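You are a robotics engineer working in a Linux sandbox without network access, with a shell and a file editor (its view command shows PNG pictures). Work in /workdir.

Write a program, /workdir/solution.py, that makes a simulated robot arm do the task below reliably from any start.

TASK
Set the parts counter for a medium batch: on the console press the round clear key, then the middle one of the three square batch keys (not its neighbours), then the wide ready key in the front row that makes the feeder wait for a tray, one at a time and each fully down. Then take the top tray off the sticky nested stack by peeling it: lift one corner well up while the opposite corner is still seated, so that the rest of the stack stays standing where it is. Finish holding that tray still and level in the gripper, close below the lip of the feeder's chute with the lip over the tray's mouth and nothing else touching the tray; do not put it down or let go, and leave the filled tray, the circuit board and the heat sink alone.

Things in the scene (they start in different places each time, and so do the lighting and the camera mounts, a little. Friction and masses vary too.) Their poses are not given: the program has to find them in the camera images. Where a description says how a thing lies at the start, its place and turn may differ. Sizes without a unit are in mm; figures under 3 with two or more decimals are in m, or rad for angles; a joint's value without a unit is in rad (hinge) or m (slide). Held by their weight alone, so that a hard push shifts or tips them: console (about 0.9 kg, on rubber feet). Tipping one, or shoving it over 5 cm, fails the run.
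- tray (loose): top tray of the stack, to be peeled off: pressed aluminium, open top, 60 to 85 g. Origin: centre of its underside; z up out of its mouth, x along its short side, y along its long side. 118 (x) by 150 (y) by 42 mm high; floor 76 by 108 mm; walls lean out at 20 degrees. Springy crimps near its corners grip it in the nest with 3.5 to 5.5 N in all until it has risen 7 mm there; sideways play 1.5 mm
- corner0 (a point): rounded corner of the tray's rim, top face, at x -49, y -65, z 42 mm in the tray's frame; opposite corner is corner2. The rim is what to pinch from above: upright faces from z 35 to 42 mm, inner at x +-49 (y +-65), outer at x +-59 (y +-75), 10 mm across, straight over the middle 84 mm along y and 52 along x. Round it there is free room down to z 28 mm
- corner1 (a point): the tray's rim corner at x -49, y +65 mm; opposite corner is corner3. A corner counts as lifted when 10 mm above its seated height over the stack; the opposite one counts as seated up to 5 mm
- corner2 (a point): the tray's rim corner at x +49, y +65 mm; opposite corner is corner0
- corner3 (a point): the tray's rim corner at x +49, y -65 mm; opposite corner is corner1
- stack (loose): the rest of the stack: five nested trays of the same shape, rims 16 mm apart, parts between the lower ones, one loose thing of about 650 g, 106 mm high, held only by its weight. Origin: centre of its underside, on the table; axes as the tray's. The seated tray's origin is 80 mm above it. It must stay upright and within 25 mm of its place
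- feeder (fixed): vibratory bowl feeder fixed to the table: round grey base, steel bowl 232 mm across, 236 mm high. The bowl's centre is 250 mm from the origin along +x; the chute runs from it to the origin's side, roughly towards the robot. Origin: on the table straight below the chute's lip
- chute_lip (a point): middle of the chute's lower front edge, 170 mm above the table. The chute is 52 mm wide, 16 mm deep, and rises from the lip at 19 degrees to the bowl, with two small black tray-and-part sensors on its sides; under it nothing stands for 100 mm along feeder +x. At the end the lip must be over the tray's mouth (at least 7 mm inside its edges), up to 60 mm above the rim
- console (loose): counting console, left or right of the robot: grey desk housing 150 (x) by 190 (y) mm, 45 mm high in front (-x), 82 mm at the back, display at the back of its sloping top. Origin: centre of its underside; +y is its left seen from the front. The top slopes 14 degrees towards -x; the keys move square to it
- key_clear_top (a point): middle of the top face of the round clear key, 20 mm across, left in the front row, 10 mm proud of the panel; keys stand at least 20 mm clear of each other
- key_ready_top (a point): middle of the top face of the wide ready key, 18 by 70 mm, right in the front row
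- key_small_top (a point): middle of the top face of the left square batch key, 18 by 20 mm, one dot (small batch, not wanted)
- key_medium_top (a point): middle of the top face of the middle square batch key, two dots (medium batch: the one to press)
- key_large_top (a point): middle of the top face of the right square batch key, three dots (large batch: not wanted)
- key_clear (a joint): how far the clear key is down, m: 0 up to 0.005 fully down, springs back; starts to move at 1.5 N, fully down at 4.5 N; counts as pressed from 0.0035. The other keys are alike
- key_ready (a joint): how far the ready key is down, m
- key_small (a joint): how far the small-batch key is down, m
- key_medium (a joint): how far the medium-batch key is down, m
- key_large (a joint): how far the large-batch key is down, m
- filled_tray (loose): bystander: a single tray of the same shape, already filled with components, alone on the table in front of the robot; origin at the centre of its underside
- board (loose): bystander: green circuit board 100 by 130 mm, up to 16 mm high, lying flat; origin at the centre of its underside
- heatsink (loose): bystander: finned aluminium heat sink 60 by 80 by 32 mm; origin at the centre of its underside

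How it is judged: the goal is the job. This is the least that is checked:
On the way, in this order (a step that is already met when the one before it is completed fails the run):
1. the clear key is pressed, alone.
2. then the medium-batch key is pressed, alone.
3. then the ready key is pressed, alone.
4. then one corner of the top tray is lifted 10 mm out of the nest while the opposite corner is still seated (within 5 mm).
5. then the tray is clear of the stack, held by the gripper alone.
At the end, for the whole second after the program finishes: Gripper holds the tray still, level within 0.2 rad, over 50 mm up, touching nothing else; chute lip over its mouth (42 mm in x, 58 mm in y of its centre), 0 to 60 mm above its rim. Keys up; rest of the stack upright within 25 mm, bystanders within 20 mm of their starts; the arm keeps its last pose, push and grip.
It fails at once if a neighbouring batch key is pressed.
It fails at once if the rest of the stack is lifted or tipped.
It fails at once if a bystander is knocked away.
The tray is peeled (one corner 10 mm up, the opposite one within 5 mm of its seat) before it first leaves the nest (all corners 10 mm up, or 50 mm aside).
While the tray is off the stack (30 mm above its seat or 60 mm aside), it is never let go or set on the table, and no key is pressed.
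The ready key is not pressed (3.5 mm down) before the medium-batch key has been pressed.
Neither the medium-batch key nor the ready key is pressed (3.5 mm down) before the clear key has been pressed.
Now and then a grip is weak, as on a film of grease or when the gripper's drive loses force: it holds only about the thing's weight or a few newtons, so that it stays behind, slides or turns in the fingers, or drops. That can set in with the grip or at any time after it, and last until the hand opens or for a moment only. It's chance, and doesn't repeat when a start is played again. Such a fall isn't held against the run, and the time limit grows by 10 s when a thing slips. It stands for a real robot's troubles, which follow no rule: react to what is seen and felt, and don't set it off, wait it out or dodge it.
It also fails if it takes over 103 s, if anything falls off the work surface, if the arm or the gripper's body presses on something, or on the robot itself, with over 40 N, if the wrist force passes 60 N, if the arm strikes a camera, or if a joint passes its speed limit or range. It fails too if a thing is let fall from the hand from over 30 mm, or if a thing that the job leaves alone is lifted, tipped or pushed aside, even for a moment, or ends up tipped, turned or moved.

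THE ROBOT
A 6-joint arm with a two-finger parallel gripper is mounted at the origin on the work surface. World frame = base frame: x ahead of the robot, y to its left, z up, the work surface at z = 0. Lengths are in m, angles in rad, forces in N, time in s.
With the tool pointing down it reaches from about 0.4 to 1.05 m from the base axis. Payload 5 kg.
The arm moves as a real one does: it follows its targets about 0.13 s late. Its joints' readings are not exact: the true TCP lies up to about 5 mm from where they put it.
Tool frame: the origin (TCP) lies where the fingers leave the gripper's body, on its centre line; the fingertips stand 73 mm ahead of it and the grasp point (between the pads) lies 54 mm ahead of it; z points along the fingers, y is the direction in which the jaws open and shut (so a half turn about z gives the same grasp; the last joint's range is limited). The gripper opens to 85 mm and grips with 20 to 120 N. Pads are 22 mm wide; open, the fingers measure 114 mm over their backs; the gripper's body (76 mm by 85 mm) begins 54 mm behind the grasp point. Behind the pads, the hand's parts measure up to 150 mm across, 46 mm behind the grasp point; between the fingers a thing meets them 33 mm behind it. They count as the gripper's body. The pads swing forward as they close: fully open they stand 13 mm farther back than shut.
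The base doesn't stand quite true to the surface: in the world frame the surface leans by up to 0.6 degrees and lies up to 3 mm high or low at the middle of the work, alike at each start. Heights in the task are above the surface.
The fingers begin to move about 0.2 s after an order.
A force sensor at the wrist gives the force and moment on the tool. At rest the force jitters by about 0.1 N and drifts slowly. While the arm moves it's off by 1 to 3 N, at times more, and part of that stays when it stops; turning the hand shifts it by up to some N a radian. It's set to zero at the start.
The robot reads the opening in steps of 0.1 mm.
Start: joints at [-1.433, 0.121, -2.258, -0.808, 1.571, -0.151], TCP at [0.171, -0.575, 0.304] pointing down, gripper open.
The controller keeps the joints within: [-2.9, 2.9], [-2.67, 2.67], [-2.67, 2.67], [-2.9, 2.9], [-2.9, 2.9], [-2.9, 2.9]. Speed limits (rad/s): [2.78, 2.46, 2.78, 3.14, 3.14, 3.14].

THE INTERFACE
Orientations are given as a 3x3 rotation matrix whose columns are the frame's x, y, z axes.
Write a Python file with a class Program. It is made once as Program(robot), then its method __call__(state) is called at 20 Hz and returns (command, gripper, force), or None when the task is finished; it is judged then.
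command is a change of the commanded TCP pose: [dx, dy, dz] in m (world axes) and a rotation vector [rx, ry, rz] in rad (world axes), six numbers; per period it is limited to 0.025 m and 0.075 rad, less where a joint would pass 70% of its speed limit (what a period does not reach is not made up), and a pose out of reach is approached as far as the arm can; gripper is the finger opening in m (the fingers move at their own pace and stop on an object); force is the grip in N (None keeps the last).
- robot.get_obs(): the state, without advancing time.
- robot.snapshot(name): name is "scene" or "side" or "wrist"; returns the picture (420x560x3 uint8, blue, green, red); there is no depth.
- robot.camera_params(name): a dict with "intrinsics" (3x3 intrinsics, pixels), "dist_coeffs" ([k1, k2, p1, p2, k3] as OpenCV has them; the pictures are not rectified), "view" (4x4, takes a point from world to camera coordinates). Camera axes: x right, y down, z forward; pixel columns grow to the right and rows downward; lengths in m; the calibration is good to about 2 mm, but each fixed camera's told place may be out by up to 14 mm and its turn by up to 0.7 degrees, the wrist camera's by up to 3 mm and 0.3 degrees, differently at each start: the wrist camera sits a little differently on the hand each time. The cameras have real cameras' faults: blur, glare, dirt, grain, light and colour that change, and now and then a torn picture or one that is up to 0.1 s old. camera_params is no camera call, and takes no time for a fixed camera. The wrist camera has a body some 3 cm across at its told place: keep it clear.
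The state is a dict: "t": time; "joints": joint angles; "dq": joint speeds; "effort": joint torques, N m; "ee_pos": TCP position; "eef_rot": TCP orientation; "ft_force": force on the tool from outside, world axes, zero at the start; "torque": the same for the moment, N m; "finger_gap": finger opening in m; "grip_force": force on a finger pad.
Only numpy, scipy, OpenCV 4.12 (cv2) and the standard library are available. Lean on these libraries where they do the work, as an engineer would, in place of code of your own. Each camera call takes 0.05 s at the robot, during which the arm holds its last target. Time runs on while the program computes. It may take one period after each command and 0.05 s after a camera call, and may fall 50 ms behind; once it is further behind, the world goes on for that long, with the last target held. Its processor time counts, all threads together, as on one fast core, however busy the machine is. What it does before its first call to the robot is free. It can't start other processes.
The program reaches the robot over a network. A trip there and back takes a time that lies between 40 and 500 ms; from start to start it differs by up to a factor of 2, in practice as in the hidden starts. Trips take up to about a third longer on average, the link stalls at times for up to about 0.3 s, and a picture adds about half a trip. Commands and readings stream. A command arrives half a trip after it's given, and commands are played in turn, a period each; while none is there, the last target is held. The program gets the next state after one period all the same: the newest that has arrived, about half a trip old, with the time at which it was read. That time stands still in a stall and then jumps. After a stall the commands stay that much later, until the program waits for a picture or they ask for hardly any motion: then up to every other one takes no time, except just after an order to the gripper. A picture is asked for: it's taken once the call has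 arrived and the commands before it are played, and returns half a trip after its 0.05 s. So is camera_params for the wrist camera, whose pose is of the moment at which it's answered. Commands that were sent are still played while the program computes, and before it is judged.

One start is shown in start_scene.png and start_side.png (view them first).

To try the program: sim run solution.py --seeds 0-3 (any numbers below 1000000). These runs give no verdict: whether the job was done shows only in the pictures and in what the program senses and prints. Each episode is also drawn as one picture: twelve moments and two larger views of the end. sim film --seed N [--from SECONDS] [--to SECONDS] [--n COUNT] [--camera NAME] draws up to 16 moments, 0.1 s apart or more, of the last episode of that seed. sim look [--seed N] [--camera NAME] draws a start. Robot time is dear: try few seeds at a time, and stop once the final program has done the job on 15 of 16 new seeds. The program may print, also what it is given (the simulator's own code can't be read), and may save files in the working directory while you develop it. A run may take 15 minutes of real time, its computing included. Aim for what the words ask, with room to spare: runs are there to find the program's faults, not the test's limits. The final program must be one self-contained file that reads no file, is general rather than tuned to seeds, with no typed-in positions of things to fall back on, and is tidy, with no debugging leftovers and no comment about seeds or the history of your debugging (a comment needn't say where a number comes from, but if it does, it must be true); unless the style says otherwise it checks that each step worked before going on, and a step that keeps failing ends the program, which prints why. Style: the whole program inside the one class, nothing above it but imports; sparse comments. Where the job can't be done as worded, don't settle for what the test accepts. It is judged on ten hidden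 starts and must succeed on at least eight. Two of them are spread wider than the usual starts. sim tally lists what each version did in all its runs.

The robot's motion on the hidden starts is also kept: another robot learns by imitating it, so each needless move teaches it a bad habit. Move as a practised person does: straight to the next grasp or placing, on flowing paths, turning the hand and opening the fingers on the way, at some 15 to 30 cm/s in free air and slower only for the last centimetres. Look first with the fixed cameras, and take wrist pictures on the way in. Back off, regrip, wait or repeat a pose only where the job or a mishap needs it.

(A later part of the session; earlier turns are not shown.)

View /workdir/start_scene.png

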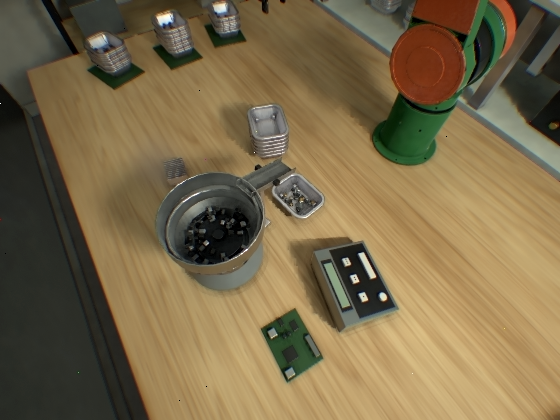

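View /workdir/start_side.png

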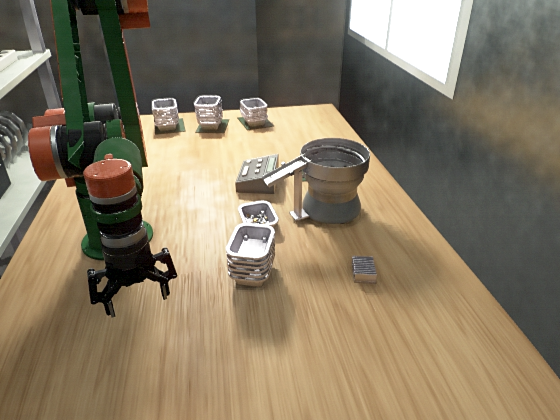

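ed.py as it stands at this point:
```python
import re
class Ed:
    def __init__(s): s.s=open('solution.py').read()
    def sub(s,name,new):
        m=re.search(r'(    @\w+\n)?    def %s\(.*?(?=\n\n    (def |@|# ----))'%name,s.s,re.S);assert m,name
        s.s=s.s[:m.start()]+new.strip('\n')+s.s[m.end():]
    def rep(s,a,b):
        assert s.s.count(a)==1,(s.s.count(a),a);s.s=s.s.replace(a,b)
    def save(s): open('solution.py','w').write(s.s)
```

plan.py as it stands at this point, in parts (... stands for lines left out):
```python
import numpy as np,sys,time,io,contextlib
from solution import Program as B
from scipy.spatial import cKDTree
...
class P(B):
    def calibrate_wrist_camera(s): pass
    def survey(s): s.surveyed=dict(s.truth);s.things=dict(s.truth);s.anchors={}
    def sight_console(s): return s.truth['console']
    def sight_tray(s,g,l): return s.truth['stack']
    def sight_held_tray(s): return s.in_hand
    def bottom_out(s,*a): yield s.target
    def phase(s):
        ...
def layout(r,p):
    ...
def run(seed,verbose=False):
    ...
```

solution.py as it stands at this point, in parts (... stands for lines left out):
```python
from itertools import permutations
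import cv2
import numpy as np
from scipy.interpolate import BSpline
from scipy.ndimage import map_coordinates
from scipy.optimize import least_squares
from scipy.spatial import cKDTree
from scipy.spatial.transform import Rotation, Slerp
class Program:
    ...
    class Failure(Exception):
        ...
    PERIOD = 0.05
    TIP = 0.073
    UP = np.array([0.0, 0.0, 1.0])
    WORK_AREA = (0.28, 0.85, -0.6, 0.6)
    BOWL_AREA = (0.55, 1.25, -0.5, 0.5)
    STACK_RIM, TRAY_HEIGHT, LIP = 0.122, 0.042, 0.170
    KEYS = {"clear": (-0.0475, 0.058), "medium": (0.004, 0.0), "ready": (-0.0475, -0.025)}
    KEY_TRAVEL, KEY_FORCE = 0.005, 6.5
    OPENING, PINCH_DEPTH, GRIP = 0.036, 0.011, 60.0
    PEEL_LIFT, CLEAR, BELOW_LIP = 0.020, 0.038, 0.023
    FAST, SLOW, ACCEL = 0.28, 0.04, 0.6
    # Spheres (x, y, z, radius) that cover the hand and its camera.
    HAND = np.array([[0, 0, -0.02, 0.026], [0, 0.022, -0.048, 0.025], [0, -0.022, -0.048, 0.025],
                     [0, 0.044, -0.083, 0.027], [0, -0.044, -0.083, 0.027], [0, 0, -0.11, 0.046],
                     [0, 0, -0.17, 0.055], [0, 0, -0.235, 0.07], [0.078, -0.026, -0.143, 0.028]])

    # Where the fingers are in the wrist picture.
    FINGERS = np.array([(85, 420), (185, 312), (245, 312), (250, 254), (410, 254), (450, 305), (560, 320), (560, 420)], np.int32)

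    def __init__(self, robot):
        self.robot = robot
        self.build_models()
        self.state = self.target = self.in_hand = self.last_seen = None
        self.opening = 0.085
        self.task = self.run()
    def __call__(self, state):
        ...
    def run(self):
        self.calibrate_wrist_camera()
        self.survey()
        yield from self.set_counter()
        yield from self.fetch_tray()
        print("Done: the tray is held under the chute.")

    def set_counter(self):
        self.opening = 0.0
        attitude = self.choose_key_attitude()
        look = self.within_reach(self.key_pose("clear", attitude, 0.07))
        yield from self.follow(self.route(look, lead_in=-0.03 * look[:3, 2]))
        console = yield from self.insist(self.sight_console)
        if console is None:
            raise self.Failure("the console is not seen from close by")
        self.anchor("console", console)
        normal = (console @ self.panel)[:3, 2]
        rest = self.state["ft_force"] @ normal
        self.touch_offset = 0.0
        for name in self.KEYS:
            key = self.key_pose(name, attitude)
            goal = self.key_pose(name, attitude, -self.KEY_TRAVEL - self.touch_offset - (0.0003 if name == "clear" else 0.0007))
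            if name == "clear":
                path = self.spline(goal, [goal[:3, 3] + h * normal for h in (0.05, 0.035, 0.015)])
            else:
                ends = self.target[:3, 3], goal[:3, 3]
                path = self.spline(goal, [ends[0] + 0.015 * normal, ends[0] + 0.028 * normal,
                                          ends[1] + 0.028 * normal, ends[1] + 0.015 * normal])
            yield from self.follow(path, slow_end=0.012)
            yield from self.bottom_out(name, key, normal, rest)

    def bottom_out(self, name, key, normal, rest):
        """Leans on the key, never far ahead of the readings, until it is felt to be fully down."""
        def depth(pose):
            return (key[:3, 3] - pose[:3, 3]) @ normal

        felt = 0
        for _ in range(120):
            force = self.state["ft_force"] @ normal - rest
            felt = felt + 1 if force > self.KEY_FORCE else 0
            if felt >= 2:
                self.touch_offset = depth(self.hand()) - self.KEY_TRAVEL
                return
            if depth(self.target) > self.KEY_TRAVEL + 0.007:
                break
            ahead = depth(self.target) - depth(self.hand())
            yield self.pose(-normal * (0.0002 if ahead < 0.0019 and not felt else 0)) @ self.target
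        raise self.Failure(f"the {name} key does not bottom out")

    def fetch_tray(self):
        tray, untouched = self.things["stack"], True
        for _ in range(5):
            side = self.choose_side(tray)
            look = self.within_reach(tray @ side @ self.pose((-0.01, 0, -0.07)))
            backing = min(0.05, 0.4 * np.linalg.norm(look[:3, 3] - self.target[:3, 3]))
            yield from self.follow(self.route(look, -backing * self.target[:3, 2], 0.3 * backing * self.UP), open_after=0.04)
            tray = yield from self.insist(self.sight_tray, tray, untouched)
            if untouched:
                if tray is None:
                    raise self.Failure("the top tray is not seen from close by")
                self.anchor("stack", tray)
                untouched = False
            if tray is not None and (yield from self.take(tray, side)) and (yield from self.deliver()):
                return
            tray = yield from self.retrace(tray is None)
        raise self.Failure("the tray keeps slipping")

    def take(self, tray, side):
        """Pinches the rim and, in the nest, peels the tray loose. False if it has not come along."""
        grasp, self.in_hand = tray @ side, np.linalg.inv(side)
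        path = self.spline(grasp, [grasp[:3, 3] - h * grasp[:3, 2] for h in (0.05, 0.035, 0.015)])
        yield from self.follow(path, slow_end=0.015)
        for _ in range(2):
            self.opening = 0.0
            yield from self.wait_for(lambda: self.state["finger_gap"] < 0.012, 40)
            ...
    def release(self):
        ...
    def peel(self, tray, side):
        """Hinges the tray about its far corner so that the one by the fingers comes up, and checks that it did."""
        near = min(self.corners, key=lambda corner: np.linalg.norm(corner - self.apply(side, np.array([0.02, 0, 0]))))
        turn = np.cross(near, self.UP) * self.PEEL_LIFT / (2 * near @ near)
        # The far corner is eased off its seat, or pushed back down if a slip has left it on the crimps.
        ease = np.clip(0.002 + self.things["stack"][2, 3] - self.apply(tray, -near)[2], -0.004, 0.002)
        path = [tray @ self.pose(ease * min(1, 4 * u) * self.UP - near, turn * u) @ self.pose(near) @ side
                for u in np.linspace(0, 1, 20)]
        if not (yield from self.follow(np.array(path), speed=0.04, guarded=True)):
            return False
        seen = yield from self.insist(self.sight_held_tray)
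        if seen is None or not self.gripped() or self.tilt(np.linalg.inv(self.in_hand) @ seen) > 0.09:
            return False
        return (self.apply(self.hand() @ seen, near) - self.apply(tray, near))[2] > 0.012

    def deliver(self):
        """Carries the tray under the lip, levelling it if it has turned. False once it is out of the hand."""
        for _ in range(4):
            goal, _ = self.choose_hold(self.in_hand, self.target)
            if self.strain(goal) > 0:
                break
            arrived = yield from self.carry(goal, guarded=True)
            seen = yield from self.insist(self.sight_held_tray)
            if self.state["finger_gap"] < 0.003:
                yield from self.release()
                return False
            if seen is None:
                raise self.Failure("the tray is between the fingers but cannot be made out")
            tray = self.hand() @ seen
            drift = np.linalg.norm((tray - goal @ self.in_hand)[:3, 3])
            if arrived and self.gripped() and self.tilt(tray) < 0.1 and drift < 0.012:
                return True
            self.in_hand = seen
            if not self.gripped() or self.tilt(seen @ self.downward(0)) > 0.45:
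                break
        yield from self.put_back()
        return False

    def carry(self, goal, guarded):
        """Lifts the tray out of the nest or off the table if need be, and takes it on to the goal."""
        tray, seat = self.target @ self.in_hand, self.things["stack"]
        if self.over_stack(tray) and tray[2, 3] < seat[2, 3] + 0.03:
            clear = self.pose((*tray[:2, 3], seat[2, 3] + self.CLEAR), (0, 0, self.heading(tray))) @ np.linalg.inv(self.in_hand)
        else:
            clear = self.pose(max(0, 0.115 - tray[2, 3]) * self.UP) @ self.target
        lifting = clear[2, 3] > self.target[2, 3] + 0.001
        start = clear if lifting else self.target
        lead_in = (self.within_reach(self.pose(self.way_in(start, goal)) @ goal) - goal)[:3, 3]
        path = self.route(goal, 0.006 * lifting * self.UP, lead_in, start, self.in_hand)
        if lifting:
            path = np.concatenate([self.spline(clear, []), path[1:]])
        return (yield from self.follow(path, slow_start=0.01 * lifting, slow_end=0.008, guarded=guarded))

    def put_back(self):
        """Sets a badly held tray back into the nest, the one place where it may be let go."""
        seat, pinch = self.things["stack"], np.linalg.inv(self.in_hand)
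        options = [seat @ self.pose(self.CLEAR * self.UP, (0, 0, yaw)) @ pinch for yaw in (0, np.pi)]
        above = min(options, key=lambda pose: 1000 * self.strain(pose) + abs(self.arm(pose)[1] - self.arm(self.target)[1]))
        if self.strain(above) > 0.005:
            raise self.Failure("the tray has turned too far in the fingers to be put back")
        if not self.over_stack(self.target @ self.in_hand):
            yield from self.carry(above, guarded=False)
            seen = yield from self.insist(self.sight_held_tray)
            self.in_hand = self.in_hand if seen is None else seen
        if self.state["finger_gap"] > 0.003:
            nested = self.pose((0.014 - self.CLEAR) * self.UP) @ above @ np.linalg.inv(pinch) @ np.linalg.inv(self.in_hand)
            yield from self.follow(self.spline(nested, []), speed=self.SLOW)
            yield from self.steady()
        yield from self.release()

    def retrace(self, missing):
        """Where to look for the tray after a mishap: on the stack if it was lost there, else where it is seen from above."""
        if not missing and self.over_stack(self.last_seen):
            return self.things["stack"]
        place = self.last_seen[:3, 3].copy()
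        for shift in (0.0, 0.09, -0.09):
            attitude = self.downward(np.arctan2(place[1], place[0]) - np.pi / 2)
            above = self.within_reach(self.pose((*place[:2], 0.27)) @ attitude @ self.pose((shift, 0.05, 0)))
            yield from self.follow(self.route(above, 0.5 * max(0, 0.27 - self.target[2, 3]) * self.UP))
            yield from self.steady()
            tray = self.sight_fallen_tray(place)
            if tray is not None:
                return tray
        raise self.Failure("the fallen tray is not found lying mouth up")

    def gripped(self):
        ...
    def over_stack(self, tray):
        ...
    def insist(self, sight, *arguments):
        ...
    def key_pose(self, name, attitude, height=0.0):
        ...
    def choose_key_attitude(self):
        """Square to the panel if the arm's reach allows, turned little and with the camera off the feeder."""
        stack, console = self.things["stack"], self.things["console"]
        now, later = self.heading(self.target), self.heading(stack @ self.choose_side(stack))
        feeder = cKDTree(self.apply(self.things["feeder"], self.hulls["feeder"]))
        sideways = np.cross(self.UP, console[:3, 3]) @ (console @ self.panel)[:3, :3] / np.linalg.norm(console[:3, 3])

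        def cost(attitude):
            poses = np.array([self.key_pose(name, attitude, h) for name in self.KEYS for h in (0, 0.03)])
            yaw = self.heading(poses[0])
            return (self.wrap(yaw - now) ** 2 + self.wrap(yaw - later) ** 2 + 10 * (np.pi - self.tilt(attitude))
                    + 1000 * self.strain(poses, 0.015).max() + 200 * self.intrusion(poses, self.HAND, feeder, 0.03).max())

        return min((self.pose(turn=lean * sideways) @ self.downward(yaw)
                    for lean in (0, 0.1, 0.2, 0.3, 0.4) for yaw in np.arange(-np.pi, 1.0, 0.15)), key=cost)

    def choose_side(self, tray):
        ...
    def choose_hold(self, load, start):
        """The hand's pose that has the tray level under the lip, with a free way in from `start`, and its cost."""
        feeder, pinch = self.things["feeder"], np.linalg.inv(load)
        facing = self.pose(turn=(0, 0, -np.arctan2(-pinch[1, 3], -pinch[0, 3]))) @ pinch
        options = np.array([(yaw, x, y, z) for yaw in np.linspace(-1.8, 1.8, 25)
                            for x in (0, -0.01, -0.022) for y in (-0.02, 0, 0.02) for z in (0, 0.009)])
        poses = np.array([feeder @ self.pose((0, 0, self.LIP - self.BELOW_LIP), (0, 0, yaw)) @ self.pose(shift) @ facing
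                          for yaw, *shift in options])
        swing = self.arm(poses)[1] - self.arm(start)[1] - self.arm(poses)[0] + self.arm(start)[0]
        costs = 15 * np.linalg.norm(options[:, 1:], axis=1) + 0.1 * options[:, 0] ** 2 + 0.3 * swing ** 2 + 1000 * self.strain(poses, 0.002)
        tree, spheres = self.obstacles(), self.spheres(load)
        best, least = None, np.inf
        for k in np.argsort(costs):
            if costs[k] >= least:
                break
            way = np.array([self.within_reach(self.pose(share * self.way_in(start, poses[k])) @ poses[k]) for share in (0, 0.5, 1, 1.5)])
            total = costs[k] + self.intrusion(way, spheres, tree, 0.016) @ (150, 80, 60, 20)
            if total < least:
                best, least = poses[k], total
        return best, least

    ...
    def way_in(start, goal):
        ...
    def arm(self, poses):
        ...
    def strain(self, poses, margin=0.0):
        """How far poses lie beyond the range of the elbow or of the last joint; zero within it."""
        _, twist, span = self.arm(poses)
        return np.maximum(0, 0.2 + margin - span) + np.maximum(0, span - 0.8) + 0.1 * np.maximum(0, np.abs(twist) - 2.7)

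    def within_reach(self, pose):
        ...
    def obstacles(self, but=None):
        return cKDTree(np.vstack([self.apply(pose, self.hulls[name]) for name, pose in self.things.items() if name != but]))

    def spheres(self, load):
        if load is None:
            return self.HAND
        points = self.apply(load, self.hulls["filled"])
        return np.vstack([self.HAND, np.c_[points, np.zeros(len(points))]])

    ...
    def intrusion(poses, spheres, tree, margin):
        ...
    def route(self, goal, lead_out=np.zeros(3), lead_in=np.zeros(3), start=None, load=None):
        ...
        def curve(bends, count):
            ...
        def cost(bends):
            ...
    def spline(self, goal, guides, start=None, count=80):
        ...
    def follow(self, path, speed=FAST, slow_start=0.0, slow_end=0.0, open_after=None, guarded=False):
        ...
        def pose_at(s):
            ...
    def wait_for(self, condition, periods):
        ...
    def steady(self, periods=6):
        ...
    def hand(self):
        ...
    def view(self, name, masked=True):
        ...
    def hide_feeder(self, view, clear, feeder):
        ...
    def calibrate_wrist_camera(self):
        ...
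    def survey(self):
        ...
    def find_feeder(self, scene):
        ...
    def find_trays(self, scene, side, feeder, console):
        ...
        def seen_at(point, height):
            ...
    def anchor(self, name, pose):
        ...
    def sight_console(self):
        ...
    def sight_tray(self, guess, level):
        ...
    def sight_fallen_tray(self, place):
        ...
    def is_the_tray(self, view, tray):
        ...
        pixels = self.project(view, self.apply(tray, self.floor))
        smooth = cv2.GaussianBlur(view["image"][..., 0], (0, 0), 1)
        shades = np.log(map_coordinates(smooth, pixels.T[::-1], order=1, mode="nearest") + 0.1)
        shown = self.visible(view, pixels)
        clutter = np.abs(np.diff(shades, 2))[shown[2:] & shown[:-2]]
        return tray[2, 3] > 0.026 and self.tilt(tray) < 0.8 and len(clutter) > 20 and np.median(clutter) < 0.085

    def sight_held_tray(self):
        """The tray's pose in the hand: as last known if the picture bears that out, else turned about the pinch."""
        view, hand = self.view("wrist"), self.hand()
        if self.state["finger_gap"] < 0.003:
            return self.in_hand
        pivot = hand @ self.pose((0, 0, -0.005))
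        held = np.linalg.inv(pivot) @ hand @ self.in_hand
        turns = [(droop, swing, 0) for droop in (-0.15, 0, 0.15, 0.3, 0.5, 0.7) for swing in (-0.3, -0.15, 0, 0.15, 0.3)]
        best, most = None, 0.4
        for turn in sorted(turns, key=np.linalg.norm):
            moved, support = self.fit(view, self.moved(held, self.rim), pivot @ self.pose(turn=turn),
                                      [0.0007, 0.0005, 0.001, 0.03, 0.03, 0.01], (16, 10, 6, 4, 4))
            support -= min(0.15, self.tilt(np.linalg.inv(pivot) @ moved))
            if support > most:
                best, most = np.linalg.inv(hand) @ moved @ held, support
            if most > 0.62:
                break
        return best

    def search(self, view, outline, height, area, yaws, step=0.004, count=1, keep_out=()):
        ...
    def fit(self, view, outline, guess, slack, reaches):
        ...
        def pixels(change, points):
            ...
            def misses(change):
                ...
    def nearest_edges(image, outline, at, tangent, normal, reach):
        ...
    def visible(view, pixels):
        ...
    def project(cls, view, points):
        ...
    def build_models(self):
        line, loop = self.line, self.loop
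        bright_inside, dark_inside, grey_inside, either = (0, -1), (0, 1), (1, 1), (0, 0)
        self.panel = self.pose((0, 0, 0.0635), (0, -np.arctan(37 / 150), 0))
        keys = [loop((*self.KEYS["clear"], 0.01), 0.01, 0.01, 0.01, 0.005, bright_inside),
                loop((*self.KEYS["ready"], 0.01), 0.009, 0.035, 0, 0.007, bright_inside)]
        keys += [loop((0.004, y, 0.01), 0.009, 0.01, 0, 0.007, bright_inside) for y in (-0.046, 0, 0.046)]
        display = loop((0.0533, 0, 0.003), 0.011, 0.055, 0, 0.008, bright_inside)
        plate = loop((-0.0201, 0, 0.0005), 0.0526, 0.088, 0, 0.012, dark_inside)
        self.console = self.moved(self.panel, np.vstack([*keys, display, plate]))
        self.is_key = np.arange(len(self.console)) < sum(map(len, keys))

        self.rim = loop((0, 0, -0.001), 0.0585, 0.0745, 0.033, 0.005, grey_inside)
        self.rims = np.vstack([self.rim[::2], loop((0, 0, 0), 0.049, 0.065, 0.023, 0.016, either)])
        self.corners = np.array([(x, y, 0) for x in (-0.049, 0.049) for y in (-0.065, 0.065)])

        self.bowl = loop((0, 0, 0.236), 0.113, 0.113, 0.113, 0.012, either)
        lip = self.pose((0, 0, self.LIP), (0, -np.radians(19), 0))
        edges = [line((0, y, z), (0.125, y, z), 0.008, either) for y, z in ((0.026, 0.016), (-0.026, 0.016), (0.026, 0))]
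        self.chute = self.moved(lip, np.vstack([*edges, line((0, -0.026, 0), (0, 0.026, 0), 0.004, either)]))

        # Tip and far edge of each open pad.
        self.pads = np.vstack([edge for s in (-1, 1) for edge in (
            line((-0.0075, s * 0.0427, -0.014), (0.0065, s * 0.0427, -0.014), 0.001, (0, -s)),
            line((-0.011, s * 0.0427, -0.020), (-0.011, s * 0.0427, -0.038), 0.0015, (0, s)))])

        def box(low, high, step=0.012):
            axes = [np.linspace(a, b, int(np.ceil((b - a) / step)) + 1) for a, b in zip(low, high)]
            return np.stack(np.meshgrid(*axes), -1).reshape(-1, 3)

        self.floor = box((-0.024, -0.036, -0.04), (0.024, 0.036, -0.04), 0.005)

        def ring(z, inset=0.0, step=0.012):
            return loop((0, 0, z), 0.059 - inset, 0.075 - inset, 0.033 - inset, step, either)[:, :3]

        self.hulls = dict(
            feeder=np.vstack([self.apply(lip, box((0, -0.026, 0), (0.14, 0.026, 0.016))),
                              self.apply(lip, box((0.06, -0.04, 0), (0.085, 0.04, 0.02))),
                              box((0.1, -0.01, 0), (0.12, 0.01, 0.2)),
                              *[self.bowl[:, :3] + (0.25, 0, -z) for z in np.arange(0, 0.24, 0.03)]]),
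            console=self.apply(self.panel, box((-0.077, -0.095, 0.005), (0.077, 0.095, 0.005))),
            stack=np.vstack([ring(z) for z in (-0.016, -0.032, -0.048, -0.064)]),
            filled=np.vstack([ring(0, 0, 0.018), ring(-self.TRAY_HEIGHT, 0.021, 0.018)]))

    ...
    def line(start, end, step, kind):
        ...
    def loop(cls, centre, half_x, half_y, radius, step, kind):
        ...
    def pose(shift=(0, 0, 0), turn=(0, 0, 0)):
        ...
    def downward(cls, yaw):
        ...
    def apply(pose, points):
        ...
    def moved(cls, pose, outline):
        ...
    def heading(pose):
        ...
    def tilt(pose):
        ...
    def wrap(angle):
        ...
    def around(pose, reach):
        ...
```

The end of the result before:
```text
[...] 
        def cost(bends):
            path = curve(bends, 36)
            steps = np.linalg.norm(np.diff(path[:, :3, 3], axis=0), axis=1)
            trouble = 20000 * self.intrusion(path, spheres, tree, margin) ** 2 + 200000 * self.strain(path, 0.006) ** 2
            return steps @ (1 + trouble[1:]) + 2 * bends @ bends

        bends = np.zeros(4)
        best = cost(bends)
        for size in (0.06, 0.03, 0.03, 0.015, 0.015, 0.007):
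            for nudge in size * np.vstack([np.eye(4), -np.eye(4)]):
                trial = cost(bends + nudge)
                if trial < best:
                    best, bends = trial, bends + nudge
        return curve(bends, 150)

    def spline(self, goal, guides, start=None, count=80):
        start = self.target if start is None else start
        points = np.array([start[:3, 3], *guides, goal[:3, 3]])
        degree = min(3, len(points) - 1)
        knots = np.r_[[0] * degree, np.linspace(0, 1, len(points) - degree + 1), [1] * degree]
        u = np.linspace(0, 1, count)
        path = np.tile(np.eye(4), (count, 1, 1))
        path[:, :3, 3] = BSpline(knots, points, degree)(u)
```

```bash
cd /workdir; python3 - <<'E'
from ed import Ed
e=Ed()
e.rep('''        self.touch_offset = 0.0
        for name in self.KEYS:
            key = self.key_pose(name, attitude)
            goal = self.key_pose(name, attitude, -self.KEY_TRAVEL - self.touch_offset - (0.0003 if name == "clear" else 0.0007))
''','''        stroke = self.KEY_TRAVEL + 0.0003
        for name in self.KEYS:
            goal = self.key_pose(name, attitude, -stroke)
''')
e.rep("            yield from self.bottom_out(name, key, normal, rest)","            stroke = 0.0006 + (yield from self.bottom_out(name, self.key_pose(name, attitude), normal, rest))")
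e.rep('until it is felt to be fully down."""','until it is felt fully down. Gives the depth."""')
e.rep('''                self.touch_offset = depth(self.hand()) - self.KEY_TRAVEL
                return
''','''                print(f"The {name} key is down: {1000 * depth(self.hand()):.1f} mm, {force:.1f} N.")
                return depth(self.hand())
''')
e.sub('fetch_tray','''
    def fetch_tray(self):
        tray = self.things["stack"]
        for attempt in range(5):
            if attempt:
                print("The tray is not in the hand; going for it again.")
                tray = yield from self.retrace(missing=tray is None)
            side = self.choose_side(tray)
            look = self.within_reach(tray @ side @ self.pose((-0.01, 0, -0.07)))
            backing = min(0.05, 0.4 * np.linalg.norm(look[:3, 3] - self.target[:3, 3]))
            path = self.route(look, -backing * self.target[:3, 2], 0.3 * backing * self.UP)
            yield from self.follow(path, open_after=0.04)
            tray = yield from self.insist(self.sight_tray, tray, attempt == 0)
            if attempt == 0:
                if tray is None:
                    raise self.Failure("the top tray is not seen from close by")
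                self.anchor("stack", tray)
            if tray is not None and (yield from self.take(tray, side)) and (yield from self.deliver()):
                return
        raise self.Failure("five tries at the tray have failed")
''')
e.rep('''        return (self.apply(self.hand() @ seen, near) - self.apply(tray, near))[2] > 0.012
''','''        up, seated = self.apply(self.hand() @ seen, np.array([near, -near]))[:, 2] - self.things["stack"][2, 3]
        print(f"Peeling: one corner {1000 * up:.0f} mm up, the opposite one {1000 * seated:.0f} mm.")
        return up > 0.012
''')
e.rep('''drift < 0.012:
                return True''','''drift < 0.012:
                x, y, z = 1000 * self.apply(np.linalg.inv(tray) @ self.things["feeder"], self.LIP * self.UP)
                print(f"Done: lip at ({x:.0f}, {y:.0f}) mm, {z:.0f} mm over the rim; tilt {self.tilt(tray):.2f} rad.")
                return True''')
e.rep('''        print("Done: the tray is held under the chute.")\n''','')
e.rep('''        if self.over_stack(tray) and tray[2, 3] < seat[2, 3] + 0.03:
            clear = self.pose((*tray[:2, 3], seat[2, 3] + self.CLEAR), (0, 0, self.heading(tray))) @ np.linalg.inv(self.in_hand)
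''','''        if self.over_stack(tray) and tray[2, 3] < seat[2, 3] + self.CLEAR:
            level = self.pose((*tray[:2, 3], seat[2, 3] + self.CLEAR), (0, 0, self.heading(tray)))
            clear = level @ np.linalg.inv(self.in_hand)
''')
e.sub('put_back','''
    def put_back(self):
        """Sets a badly held tray back into the nest, the one place where it may be let go."""
        def hand_for(seat, height):
            return seat @ self.pose(height * self.UP) @ np.linalg.inv(self.in_hand)

        def effort(seat):
            above = hand_for(seat, self.CLEAR)
            return 1000 * self.strain(above) + abs(self.arm(above)[1] - self.arm(self.target)[1])

        seat = min((self.things["stack"] @ self.pose(turn=(0, 0, yaw)) for yaw in (0, np.pi)), key=effort)
        if self.strain(hand_for(seat, self.CLEAR)) > 0.005:
            raise self.Failure("the tray has turned too far in the fingers to be put back")
        if not self.over_stack(self.target @ self.in_hand):
            yield from self.carry(hand_for(seat, self.CLEAR), guarded=False)
            seen = yield from self.insist(self.sight_held_tray)
            self.in_hand = self.in_hand if seen is None else seen
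        if self.state["finger_gap"] > 0.003:
            yield from self.follow(self.spline(hand_for(seat, 0.014), []), speed=self.SLOW)
            yield from self.steady()
        yield from self.release()
''')
e.rep('"""Where to look for the tray after a mishap: on the stack if it was lost there, else where it is seen from above."""','"""Where the tray is after a mishap: on the stack if it was lost there, else as seen from above."""')
e.rep("(410, 254), (450, 305), (560, 320), (560, 420)], np.int32)","(410, 254), (450, 305),\n                        (560, 320), (560, 420)], np.int32)")
e.rep("0.028]])\n\n    # Where","0.028]])\n    # Where")
e.rep('''        stack, console = self.things["stack"], self.things["console"]
        now''','''        stack, console = self.things["stack"], self.things["console"]
        now''')
e.rep('''        sideways = np.cross(self.UP, console[:3, 3]) @ (console @ self.panel)[:3, :3] / np.linalg.norm(console[:3, 3])
''','''        sideways = np.cross(self.UP, console[:3, 3]) @ (console @ self.panel)[:3, :3]
        sideways /= np.linalg.norm(sideways)
''')
e.rep('''
                    + 1000 * self.strain(poses, 0.015).max() + 200''','''
                    + 1000 * self.strain(poses, 0.015).max()
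                    + 200''')
e.rep('''        poses = np.array([feeder @ self.pose((0, 0, self.LIP - self.BELOW_LIP), (0, 0, yaw)) @ self.pose(shift) @ facing
                          for yaw, *shift in options])
        swing = self.arm(poses)[1] - self.arm(start)[1] - self.arm(poses)[0] + self.arm(start)[0]
        costs = 15 * np.linalg.norm(options[:, 1:], axis=1) + 0.1 * options[:, 0] ** 2 + 0.3 * swing ** 2 + 1000 * self.strain(poses, 0.002)
''','''        under = feeder @ self.pose((0, 0, self.LIP - self.BELOW_LIP))
        poses = np.array([under @ self.pose(turn=(0, 0, yaw)) @ self.pose(shift) @ facing for yaw, *shift in options])
        swing = self.arm(poses)[1] - self.arm(start)[1] - self.arm(poses)[0] + self.arm(start)[0]
        costs = (15 * np.linalg.norm(options[:, 1:], axis=1) + 0.1 * options[:, 0] ** 2 + 0.3 * swing ** 2
                 + 1000 * self.strain(poses, 0.002))
''')
e.rep('''            way = np.array([self.within_reach(self.pose(share * self.way_in(start, poses[k])) @ poses[k]) for share in (0, 0.5, 1, 1.5)])
''','''            back = self.way_in(start, poses[k])
            way = np.array([self.within_reach(self.pose(share * back) @ poses[k]) for share in (0, 0.5, 1, 1.5)])
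''')
e.rep('''        return np.maximum(0, 0.2 + margin - span) + np.maximum(0, span - 0.8) + 0.1 * np.maximum(0, np.abs(twist) - 2.7)''','''        return np.abs(span - np.clip(span, 0.2 + margin, 0.8)) + 0.1 * np.maximum(0, np.abs(twist) - 2.7)''')
e.rep('''        return cKDTree(np.vstack([self.apply(pose, self.hulls[name]) for name, pose in self.things.items() if name != but]))''','''        hulls = [self.apply(pose, self.hulls[name]) for name, pose in self.things.items() if name != but]
        return cKDTree(np.vstack(hulls))''')
e.rep('self.apply(load, self.hulls["filled"])','self.apply(load, self.tray_hull)')
e.rep('''            filled=np.vstack([ring(0, 0, 0.018), ring(-self.TRAY_HEIGHT, 0.021, 0.018)]))''','''            filled=self.tray_hull)''')
e.rep('''        self.hulls = dict(''','''        self.tray_hull = np.vstack([ring(0, 0, 0.018), ring(-self.TRAY_HEIGHT, 0.021, 0.018)])
        self.hulls = dict(''')
e.save()
s=open('wrap.txt').read()
a=s.index("    def bottom_out");b=s.index("    def sight_held_tray")
open('wrap.txt','w').write(s[:a]+s[b:])
s=open('plan.py').read()
s=s.replace("def bottom_out(s,*a): yield s.target","def bottom_out(s,*a): yield s.target;return .005")
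open('plan.py','w').write(s)
E
sed -n '405,$p' solution.py; awk 'length>120{print NR": "length}' solution.py
```

```text
        return curve(bends, 150)

    def spline(self, goal, guides, start=None, count=80):
        start = self.target if start is None else start
        points = np.array([start[:3, 3], *guides, goal[:3, 3]])
        degree = min(3, len(points) - 1)
        knots = np.r_[[0] * degree, np.linspace(0, 1, len(points) - degree + 1), [1] * degree]
        u = np.linspace(0, 1, count)
        path = np.tile(np.eye(4), (count, 1, 1))
        path[:, :3, 3] = BSpline(knots, points, degree)(u)
        share = np.clip((u - 0.1) / 0.75, 0, 1)
        share = np.clip(share ** 2 * (3 - 2 * share), 0, 1)
        # The hand swings the way round that keeps the last joint in its range.
        base, twist, _ = self.arm(np.array([start, goal]))
        swing = np.diff(base - twist) * self.UP
        tilts = Slerp([0, 1], Rotation.from_matrix([start[:3, :3], (self.pose(turn=-swing) @ goal)[:3, :3]]))
        path[:, :3, :3] = (Rotation.from_rotvec(np.outer(share, swing)) * tilts(share)).as_matrix()
        return path

    # ---- moving

    def follow(self, path, speed=FAST, slow_start=0.0, slow_end=0.0, open_after=None, guarded=False):
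        """Plays a path within limits on speed and acceleration. Guarded, it brakes when the grip gives and returns False."""
        turns = Rotation.from_matrix(path[:, :3, :3])
        moves = np.diff(path[:, :3, 3], axis=0)
        steps = np.hypot(np.linalg.norm(moves, axis=1), 0.25 * (turns[1:] * turns[:-1].inv()).magnitude()) + 1e-7
        along = np.r_[0, np.cumsum(steps)]
        bend = np.linalg.norm(np.diff(moves / steps[:, None], axis=0), axis=1) / steps[1:]
        v = np.r_[0, np.minimum(speed, np.sqrt(self.ACCEL / (bend + 1e-6))), 0]
        careful = (along < slow_start) | (along > along[-1] - slow_end)
        v[careful] = np.minimum(v[careful], self.SLOW)
        v = np.sqrt((v ** 2 + 2 * self.ACCEL * np.abs(along[:, None] - along)).min(1))
        times = np.r_[0, np.cumsum(2 * steps / (v[1:] + v[:-1]))]
        reached = np.interp(np.arange(self.PERIOD, times[-1] + self.PERIOD, self.PERIOD), times, along)
        # Averaging over one swing of the arm keeps it from ringing.
        reached = np.convolve(np.pad(reached, 6, constant_values=(0, along[-1])), np.ones(7) / 7, "valid").clip(0, along[-1])
        slerp, gap = Slerp(along, turns), self.state["finger_gap"]

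        def pose_at(s):
            s = min(s, along[-1])
            return self.pose([np.interp(s, along, path[:, i, 3]) for i in range(3)], slerp(s).as_rotvec())

        for s, stride in zip(reached, np.diff(reached, prepend=0)):
            if open_after is not None and s > open_after:
                self.opening = self.OPENING
            yield pose_at(s)
            if guarded and (not self.gripped() or abs(self.state["finger_gap"] - gap) > 0.0018):
                for share in np.cumsum((0.75, 0.5, 0.25)):
                    yield pose_at(s + share * stride)
                return False
        return True

    def wait_for(self, condition, periods):
        for _ in range(periods):
            yield self.target
            if condition():
                return

    def steady(self, periods=6):
        for _ in range(periods):
            yield self.target

    def hand(self):
        pose = np.eye(4)
        pose[:3, :3], pose[:3, 3] = self.state["eef_rot"], self.state["ee_pos"]
        return pose @ self.pose(self.TIP * self.UP)

    # ---- seeing

    def view(self, name, masked=True):
        """A picture as brightness and redness, with its camera's calibration and the part that nothing hides."""
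        picture = cv2.medianBlur(self.robot.snapshot(name), 3).astype(np.float32) + 8
        self.state = self.robot.get_obs()
        brightness = cv2.GaussianBlur(picture.mean(2) / 100, (0, 0), 0.75)
        colour = cv2.GaussianBlur(picture, (0, 0), 1.6 if name == "wrist" else 0.8)
        clear = np.zeros(brightness.shape, np.uint8)
        clear[3:-3, 3:-3] = 1
        if name == "wrist":
            view = dict(self.wrist, view=np.linalg.inv(self.hand() @ self.mount))
            if masked:
                cv2.fillPoly(clear, [self.FINGERS], 0)
                self.hide_feeder(view, clear, self.things["feeder"])
        else:
            view = self.robot.camera_params(name)
        return dict(view, image=np.dstack([brightness, np.log(colour[..., 2] / colour[..., 0])]), clear=clear)

    def hide_feeder(self, view, clear, feeder):
        points = self.apply(feeder, self.hulls["feeder"])
        points = points[points[:, 2] > 0.15]
        depths = self.apply(view["view"], points)[:, 2]
        for pixel, depth in zip(self.project(view, points[depths > 0.05]), depths[depths > 0.05]):
            cv2.circle(clear, pixel.astype(int).tolist(), int(view["intrinsics"][0, 0] * 0.009 / depth), 0, -1)

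    def calibrate_wrist_camera(self):
        """Finds how the camera really sits on the hand from the open finger pads in its picture."""
        self.wrist = self.robot.camera_params("wrist")
        self.state = self.robot.get_obs()
        self.mount = np.linalg.inv(self.wrist["view"] @ self.hand())
        for _ in range(3):
            view = self.view("wrist", masked=False)
            pads, support = self.fit(view, self.pads, self.hand(), [0.004] * 3 + [1e-5] * 3, (14, 10, 6, 3))
            error = (np.linalg.inv(self.hand()) @ pads)[:3, 3]
            if support > 0.8 and np.linalg.norm(error) < 0.009:
                self.mount = self.pose(-error) @ self.mount
                return
        print("The finger pads are not seen; the wrist camera's told place is used.")

    def survey(self):
        """Places the feeder, the console, the stack and the filled tray with the fixed cameras."""
        side = self.view("side")
        for _ in range(3):
            scene = self.view("scene")
            feeder, feeder_score = self.find_feeder(scene)
            console, console_score = self.search(scene, self.console, 0.0, self.WORK_AREA, np.radians(np.arange(-90, 91, 5)))[0]
            stack, filled, stack_score = self.find_trays(scene, side, feeder, console)
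            if feeder_score > 0.25 and console_score > 0.35 and stack_score > 0.7:
                break
        else:
            raise self.Failure("the feeder, the console and the stack are not all seen")
        flat = [0.01, 0.01, 1e-5, 1e-5, 1e-5, 0.1]
        console = self.fit(scene, self.console, console, flat, (3, 2, 2))[0]
        stack = self.fit(scene, self.rim, stack, flat, (3, 2, 2))[0]
        self.surveyed = dict(feeder=feeder, console=console, stack=stack, filled=filled)
        self.things, self.anchors = dict(self.surveyed), {}

    def find_feeder(self, scene):
        """The bowl first, then the way its chute points, then the chute's own outline."""
        bowl, _ = self.search(scene, self.bowl, 0.0, self.BOWL_AREA, [0.0])[0]
        to_lip = self.pose((-0.25, 0, 0))
        bowl, score = self.search(scene, self.moved(to_lip, self.chute), 0.0, self.around(bowl, 0.005),
                                  np.radians(np.arange(-80, 80, 1.0)))[0]
        return self.fit(scene, self.chute, bowl @ to_lip, [0.002, 0.005, 1e-5, 1e-5, 1e-5, 0.01], (3, 2))[0], score

    def find_trays(self, scene, side, feeder, console):
        """Tells the stack from the filled tray by the rim height on which both cameras agree."""
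        eye = np.linalg.inv(scene["view"])[:3, 3]

        def seen_at(point, height):
            return eye + (point - eye) * (height - eye[2]) / (point[2] - eye[2])

        keep_out = [(seen_at(self.apply(feeder, np.array([0.25, 0, 0.17])), self.STACK_RIM), 0.13),
                    (seen_at(console[:3, 3] + 0.04 * self.UP, self.STACK_RIM), 0.11)]
        found = self.search(scene, self.rims, self.STACK_RIM, self.WORK_AREA, np.radians(np.arange(-90, 90, 6)),
                            count=4, keep_out=keep_out)
        rated = []
        for high, _ in found:
            low = high.copy()
            low[:3, 3] = seen_at(high[:3, 3], self.TRAY_HEIGHT)
            fits = []
            for pose in (high, low):
                yaws = self.heading(pose) + np.radians([-6, -3, 0, 3, 6])
                pose, score = self.search(scene, self.rims, pose[2, 3], self.around(pose, 0.016), yaws)[0]
                fits.append((pose, score + self.search(side, self.rims, pose[2, 3], self.around(pose, 0.036), yaws)[0][1]))
            rated.append(fits)
        (stack, _), (_, filled) = max(permutations(rated, 2), key=lambda pair: pair[0][0][1] + pair[1][1][1])
        return stack[0], filled[0], stack[1]

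    def anchor(self, name, pose):
        """Takes a close-up measurement, and corrects the other things for the scene camera's error."""
        self.anchors[name] = pose
        places = np.array([self.surveyed[n][:3, 3] for n in self.anchors])
        errors = np.array([p[:3, 3] for p in self.anchors.values()]) - places
        for other, seen in self.surveyed.items():
            weights = 1 / (np.linalg.norm(places - seen[:3, 3], axis=1) + 1e-6)
            self.things[other] = self.anchors.get(other, self.pose(weights @ errors / weights.sum()) @ seen)

    def sight_console(self):
        view, guess = self.view("wrist"), self.things["console"]
        yaws = self.heading(guess) + np.radians(np.arange(-9, 10, 3))
        pose, _ = self.search(view, self.console, 0.0, self.around(guess, 0.04), yaws, step=0.003)[0]
        # A key's side that faces the camera blurs the edge of its top.
        eye = self.apply(np.linalg.inv(view["view"] @ pose), np.zeros(3))
        facing = (np.cross(self.console[:, 3:6], self.panel[:3, 2]) * (eye - self.console[:, :3])).sum(1) > 0.006
        outline = self.console[~(facing & self.is_key)]
        pose, support = self.fit(view, outline, pose, [0.01, 0.01, 0.005, 0.003, 0.003, 0.1], (9, 6, 4, 3, 2))
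        return pose if support > 0.65 else None

    def sight_tray(self, guess, level):
        view, attitude = self.view("wrist"), self.pose(-guess[:3, 3]) @ guess
        place, _ = self.search(view, self.moved(attitude, self.rims), guess[2, 3], self.around(guess, 0.04),
                               np.radians(np.arange(-15, 16, 3)), step=0.003)[0]
        lean = 0.002 if level else 0.03
        tray, support = self.fit(view, self.rim, place @ attitude, [0.01, 0.01, 0.008, lean, lean, 0.1], (12, 9, 6, 4, 4))
        return tray if support > 0.55 and (level or self.is_the_tray(view, tray)) else None

    def sight_fallen_tray(self, place):
        """Tries level and leaning rims round the place of the fall."""
        view, area = self.view("wrist"), self.around(self.pose(place), 0.18)
        lies = [(height, (0, 0, 0)) for height in (self.TRAY_HEIGHT, 0.07, self.STACK_RIM)]
        lies += [(0.042 + 0.06 * lean, lean * np.array(axis)) for lean in (0.25, 0.5) for axis in ((1, 0, 0), (0, 1, 0))]
        fits = []
        for height, lean in lies:
            yaws = np.radians(np.arange(0, 360 if np.any(lean) else 180, 10))
            outline = self.moved(self.pose(turn=lean), self.rims[::2])
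            for guess, _ in self.search(view, outline, height, area, yaws, step=0.005, count=3):
                tray, support = self.fit(view, self.rim, guess @ self.pose(turn=lean), [0.02] * 3 + [0.15] * 3, (10, 7, 4, 3))
                shown = self.visible(view, self.project(view, self.apply(tray, self.rim[:, :3]))).mean()
                if support > 0.5 and shown > 0.55 and self.is_the_tray(view, tray):
                    fits.append((support * shown, tray))
        return max(fits, key=lambda fit: fit[0])[1] if fits else None

    def is_the_tray(self, view, tray):
        """Whether a rim is that of an empty tray lying mouth up, and not the top of the bare stack."""
        offset = tray[:3, 3] - self.things["stack"][:3, 3]
        if np.hypot(*offset[:2]) < 0.08 and offset[2] < -0.008:
            return False
        pixels = self.project(view, self.apply(tray, self.floor))
        smooth = cv2.GaussianBlur(view["image"][..., 0], (0, 0), 1)
        shades = np.log(map_coordinates(smooth, pixels.T[::-1], order=1, mode="nearest") + 0.1)
        shown = self.visible(view, pixels)
        clutter = np.abs(np.diff(shades, 2))[shown[2:] & shown[:-2]]
        return tray[2, 3] > 0.026 and self.tilt(tray) < 0.8 and len(clutter) > 20 and np.median(clutter) < 0.085

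    def sight_held_tray(self):
        """The tray's pose in the hand: as last known if the picture bears that out, else turned about the pinch."""
        view, hand = self.view("wrist"), self.hand()
        if self.state["finger_gap"] < 0.003:
            return self.in_hand
        pivot = hand @ self.pose((0, 0, -0.005))
        held = np.linalg.inv(pivot) @ hand @ self.in_hand
        turns = [(droop, swing, 0) for droop in (-0.15, 0, 0.15, 0.3, 0.5, 0.7) for swing in (-0.3, -0.15, 0, 0.15, 0.3)]
        best, most = None, 0.4
        for turn in sorted(turns, key=np.linalg.norm):
            moved, support = self.fit(view, self.moved(held, self.rim), pivot @ self.pose(turn=turn),
                                      [0.0007, 0.0005, 0.001, 0.03, 0.03, 0.01], (16, 10, 6, 4, 4))
            support -= min(0.15, self.tilt(np.linalg.inv(pivot) @ moved))
            if support > most:
                best, most = np.linalg.inv(hand) @ moved @ held, support
            if most > 0.62:
                break
        return best

    def search(self, view, outline, height, area, yaws, step=0.004, count=1, keep_out=()):
        """Best upright poses of an outline, by matching edge directions in top views at its heights."""
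        pad = int(np.hypot(outline[:, 0], outline[:, 1]).max() / step) + 2
        xs, ys = np.arange(area[0], area[1], step), np.arange(area[2], area[3], step)
        x, y = np.meshgrid(xs[0] + step * np.arange(-pad, len(xs) + pad), ys[0] + step * np.arange(-pad, len(ys) + pad))
        image = np.dstack([np.log(view["image"][..., 0]), view["image"][..., 1]])
        levels, fields = np.round(outline[:, 2] / (2 * step)).astype(int), {}
        for level in set(levels):
            z = np.full_like(x, height + outline[levels == level, 2].mean())
            pixels = self.project(view, np.dstack([x, y, z])).astype(np.float32)
            top = cv2.remap(image, pixels, None, cv2.INTER_LINEAR, borderMode=cv2.BORDER_REPLICATE)
            gx, gy = cv2.Sobel(top, -1, 1, 0, scale=0.125), cv2.Sobel(top, -1, 0, 1, scale=0.125)
            xx, yy, xy = (gx * gx).sum(2), (gy * gy).sum(2), (gx * gy).sum(2)
            gain = self.visible(view, pixels) / (xx + yy + 0.06 ** 2)
            fields[level] = (yy - xx) * gain, -2 * xy * gain
        scores = np.zeros((len(yaws), len(ys), len(xs)), np.float32)
        for score, yaw in zip(scores, yaws):
            turned = self.moved(self.pose(turn=(0, 0, yaw)), outline)
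            cells = np.round(turned[:, :2] / step).astype(int) + pad
            for (j, i), level, angle in zip(cells, levels, 2 * np.arctan2(turned[:, 4], turned[:, 3])):
                for field, weight in zip(fields[level], (np.cos(angle), np.sin(angle))):
                    cv2.scaleAdd(field[i:i + len(ys), j:j + len(xs)], weight / len(outline), score, score)
        found, keep_out = [], list(keep_out)
        for _ in range(count):
            for centre, radius in keep_out:
                scores[:, np.hypot(xs - centre[0], ys[:, None] - centre[1]) < radius] = -1
            k, i, j = np.unravel_index(scores.argmax(), scores.shape)
            found.append((self.pose((xs[j], ys[i], height), (0, 0, yaws[k])), scores[k, i, j]))
            keep_out = [((xs[j], ys[i]), 0.09)]
        return found

    def fit(self, view, outline, guess, slack, reaches):
        """Pulls an outline on to the picture's edges; gives its pose and the share of it that has an edge."""
        change = np.zeros(6)

        def pixels(change, points):
            return self.project(view, self.apply(guess @ self.pose(change[:3], change[3:]), points))

        for reach in reaches:
            at = pixels(change, outline[:, :3])
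            tangent = pixels(change, outline[:, :3] + 0.001 * outline[:, 3:6]) - at
            tangent /= np.linalg.norm(tangent, axis=1)[:, None] + 1e-9
            normal = tangent[:, ::-1] * (-1, 1)
            offset, found = self.nearest_edges(view["image"], outline, at, tangent, normal, reach)
            shown = self.visible(view, at)
            use = found & shown
            edge = at + offset[:, None] * normal

            def misses(change):
                return ((pixels(change, outline[use, :3]) - edge[use]) * normal[use]).sum(1)

            scale = reach / 5
            change = least_squares(lambda c: np.r_[scale * np.arcsinh(misses(c) / scale), c / slack], change,
                                   x_scale=slack, max_nfev=8).x
        support = (np.abs(misses(change)) < 0.25 + 0.5 * reaches[-1]).sum() / max(shown.sum(), 0.4 * len(outline))
        return guess @ self.pose(change[:3], change[3:]), support

    @staticmethod
    def nearest_edges(image, outline, at, tangent, normal, reach):
        across = np.arange(-reach - 1, reach + 1.1, 0.5)
        spots = (at[:, None, None] + across[:, None, None] * normal[:, None, None]
                 + np.array([-1.5, 0, 1.5])[:, None] * tangent[:, None, None])
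        channel = np.broadcast_to(outline[:, 6, None, None], spots.shape[:3])
        profile = map_coordinates(image, [spots[..., 1], spots[..., 0], channel], order=1, mode="nearest").mean(2)
        slope, polarity = profile[:, 2:] - profile[:, :-2], outline[:, 7:8]
        slope = np.where(polarity == 0, np.abs(slope), slope * polarity)
        peak = slope[:, 1:-1].argmax(1) + 1
        before, top, after = (slope[np.arange(len(at)), peak + k] for k in (-1, 0, 1))
        found = (top > before) & (top >= after) & (top > 0.012)
        offset = across[peak + 1] + 0.25 * (before - after) / np.minimum(before - 2 * top + after, -1e-9)
        return np.where(found, offset, 0), found

    @staticmethod
    def visible(view, pixels):
        rows, columns = view["clear"].shape
        u, v = np.moveaxis(pixels.astype(int), -1, 0)
        return view["clear"][v.clip(0, rows - 1), u.clip(0, columns - 1)] > 0

    @classmethod
    def project(cls, view, points):
        k1, k2, p1, p2, k3 = view["dist_coeffs"]
        local = cls.apply(view["view"], points)
        x, y = (np.clip(local[..., i] / np.maximum(local[..., 2], 0.01), -1.1, 1.1) for i in (0, 1))
        r = x * x + y * y
        radial = 1 + np.minimum(r, 1.3) * (k1 + np.minimum(r, 1.3) * (k2 + r * k3))
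        bent = np.stack([x * radial + 2 * p1 * x * y + p2 * (r + 2 * x * x),
                         y * radial + p1 * (r + 2 * y * y) + 2 * p2 * x * y], -1)
        return bent * np.diag(view["intrinsics"])[:2] + view["intrinsics"][:2, 2]

    # ---- shapes

    def build_models(self):
        line, loop = self.line, self.loop
        bright_inside, dark_inside, grey_inside, either = (0, -1), (0, 1), (1, 1), (0, 0)
        self.panel = self.pose((0, 0, 0.0635), (0, -np.arctan(37 / 150), 0))
        keys = [loop((*self.KEYS["clear"], 0.01), 0.01, 0.01, 0.01, 0.005, bright_inside),
                loop((*self.KEYS["ready"], 0.01), 0.009, 0.035, 0, 0.007, bright_inside)]
        keys += [loop((0.004, y, 0.01), 0.009, 0.01, 0, 0.007, bright_inside) for y in (-0.046, 0, 0.046)]
        display = loop((0.0533, 0, 0.003), 0.011, 0.055, 0, 0.008, bright_inside)
        plate = loop((-0.0201, 0, 0.0005), 0.0526, 0.088, 0, 0.012, dark_inside)
        self.console = self.moved(self.panel, np.vstack([*keys, display, plate]))
        self.is_key = np.arange(len(self.console)) < sum(map(len, keys))

        self.rim = loop((0, 0, -0.001), 0.0585, 0.0745, 0.033, 0.005, grey_inside)
        self.rims = np.vstack([self.rim[::2], loop((0, 0, 0), 0.049, 0.065, 0.023, 0.016, either)])
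        self.corners = np.array([(x, y, 0) for x in (-0.049, 0.049) for y in (-0.065, 0.065)])

        self.bowl = loop((0, 0, 0.236), 0.113, 0.113, 0.113, 0.012, either)
        lip = self.pose((0, 0, self.LIP), (0, -np.radians(19), 0))
        edges = [line((0, y, z), (0.125, y, z), 0.008, either) for y, z in ((0.026, 0.016), (-0.026, 0.016), (0.026, 0))]
        self.chute = self.moved(lip, np.vstack([*edges, line((0, -0.026, 0), (0, 0.026, 0), 0.004, either)]))

        # Tip and far edge of each open pad.
        self.pads = np.vstack([edge for s in (-1, 1) for edge in (
            line((-0.0075, s * 0.0427, -0.014), (0.0065, s * 0.0427, -0.014), 0.001, (0, -s)),
            line((-0.011, s * 0.0427, -0.020), (-0.011, s * 0.0427, -0.038), 0.0015, (0, s)))])

        def box(low, high, step=0.012):
            axes = [np.linspace(a, b, int(np.ceil((b - a) / step)) + 1) for a, b in zip(low, high)]
            return np.stack(np.meshgrid(*axes), -1).reshape(-1, 3)

        self.floor = box((-0.024, -0.036, -0.04), (0.024, 0.036, -0.04), 0.005)

        def ring(z, inset=0.0, step=0.012):
            return loop((0, 0, z), 0.059 - inset, 0.075 - inset, 0.033 - inset, step, either)[:, :3]

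        self.tray_hull = np.vstack([ring(0, 0, 0.018), ring(-self.TRAY_HEIGHT, 0.021, 0.018)])
        self.hulls = dict(
            feeder=np.vstack([self.apply(lip, box((0, -0.026, 0), (0.14, 0.026, 0.016))),
                              self.apply(lip, box((0.06, -0.04, 0), (0.085, 0.04, 0.02))),
                              box((0.1, -0.01, 0), (0.12, 0.01, 0.2)),
                              *[self.bowl[:, :3] + (0.25, 0, -z) for z in np.arange(0, 0.24, 0.03)]]),
            console=self.apply(self.panel, box((-0.077, -0.095, 0.005), (0.077, 0.095, 0.005))),
            stack=np.vstack([ring(z) for z in (-0.016, -0.032, -0.048, -0.064)]),
            filled=self.tray_hull)

    @staticmethod
    def line(start, end, step, kind):
        span = np.subtract(end, start)
        length = np.linalg.norm(span)
        count = max(1, round(length / step))
        points = start + span * (np.arange(count)[:, None] + 0.5) / count
        return np.c_[points, np.tile([*span / length, *kind], (count, 1))]

    @classmethod
    def loop(cls, centre, half_x, half_y, radius, step, kind):
        """An anticlockwise rounded rectangle."""
        parts, count = [], round(radius * np.pi / 2 / step)
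        angles = (np.arange(count) + 0.5) / max(count, 1) * np.pi / 2
        cos, sin = np.cos(angles), np.sin(angles)
        for k, (a, b) in enumerate([(half_x, half_y), (half_y, half_x)] * 2):
            quarter = np.c_[a - radius + radius * cos, b - radius + radius * sin, 0 * cos,
                            -sin, cos, 0 * cos, np.tile(kind, (count, 1))]
            if b > radius:
                quarter = np.vstack([cls.line((a, radius - b, 0), (a, b - radius, 0), step, kind), quarter])
            parts.append(cls.moved(cls.pose(centre, (0, 0, k * np.pi / 2)), quarter))
        return np.vstack(parts)

    # ---- geometry

    @staticmethod
    def pose(shift=(0, 0, 0), turn=(0, 0, 0)):
        pose = np.eye(4)
        pose[:3, :3], pose[:3, 3] = cv2.Rodrigues(np.array(turn, float))[0], shift
        return pose

    @classmethod
    def downward(cls, yaw):
        return cls.pose(turn=(0, 0, yaw)) @ np.diag([1.0, -1, -1, 1])

    @staticmethod
    def apply(pose, points):
        return points @ pose[:3, :3].T + pose[:3, 3]

    @classmethod
    def moved(cls, pose, outline):
        return np.c_[cls.apply(pose, outline[:, :3]), outline[:, 3:6] @ pose[:3, :3].T, outline[:, 6:]]

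    @staticmethod
    def heading(pose):
        return np.arctan2(pose[..., 1, 0], pose[..., 0, 0])

    @staticmethod
    def tilt(pose):
        return np.arccos(np.clip(pose[2, 2], -1, 1))

    @staticmethod
    def wrap(angle):
        return (angle + np.pi) % (2 * np.pi) - np.pi

    @staticmethod
    def around(pose, reach):
        x, y = pose[:2, 3]
        return x - reach, x + reach, y - reach, y + reach
427: 125
440: 125
518: 128
557: 123
587: 122
594: 121
600: 126
625: 121
746: 121
```

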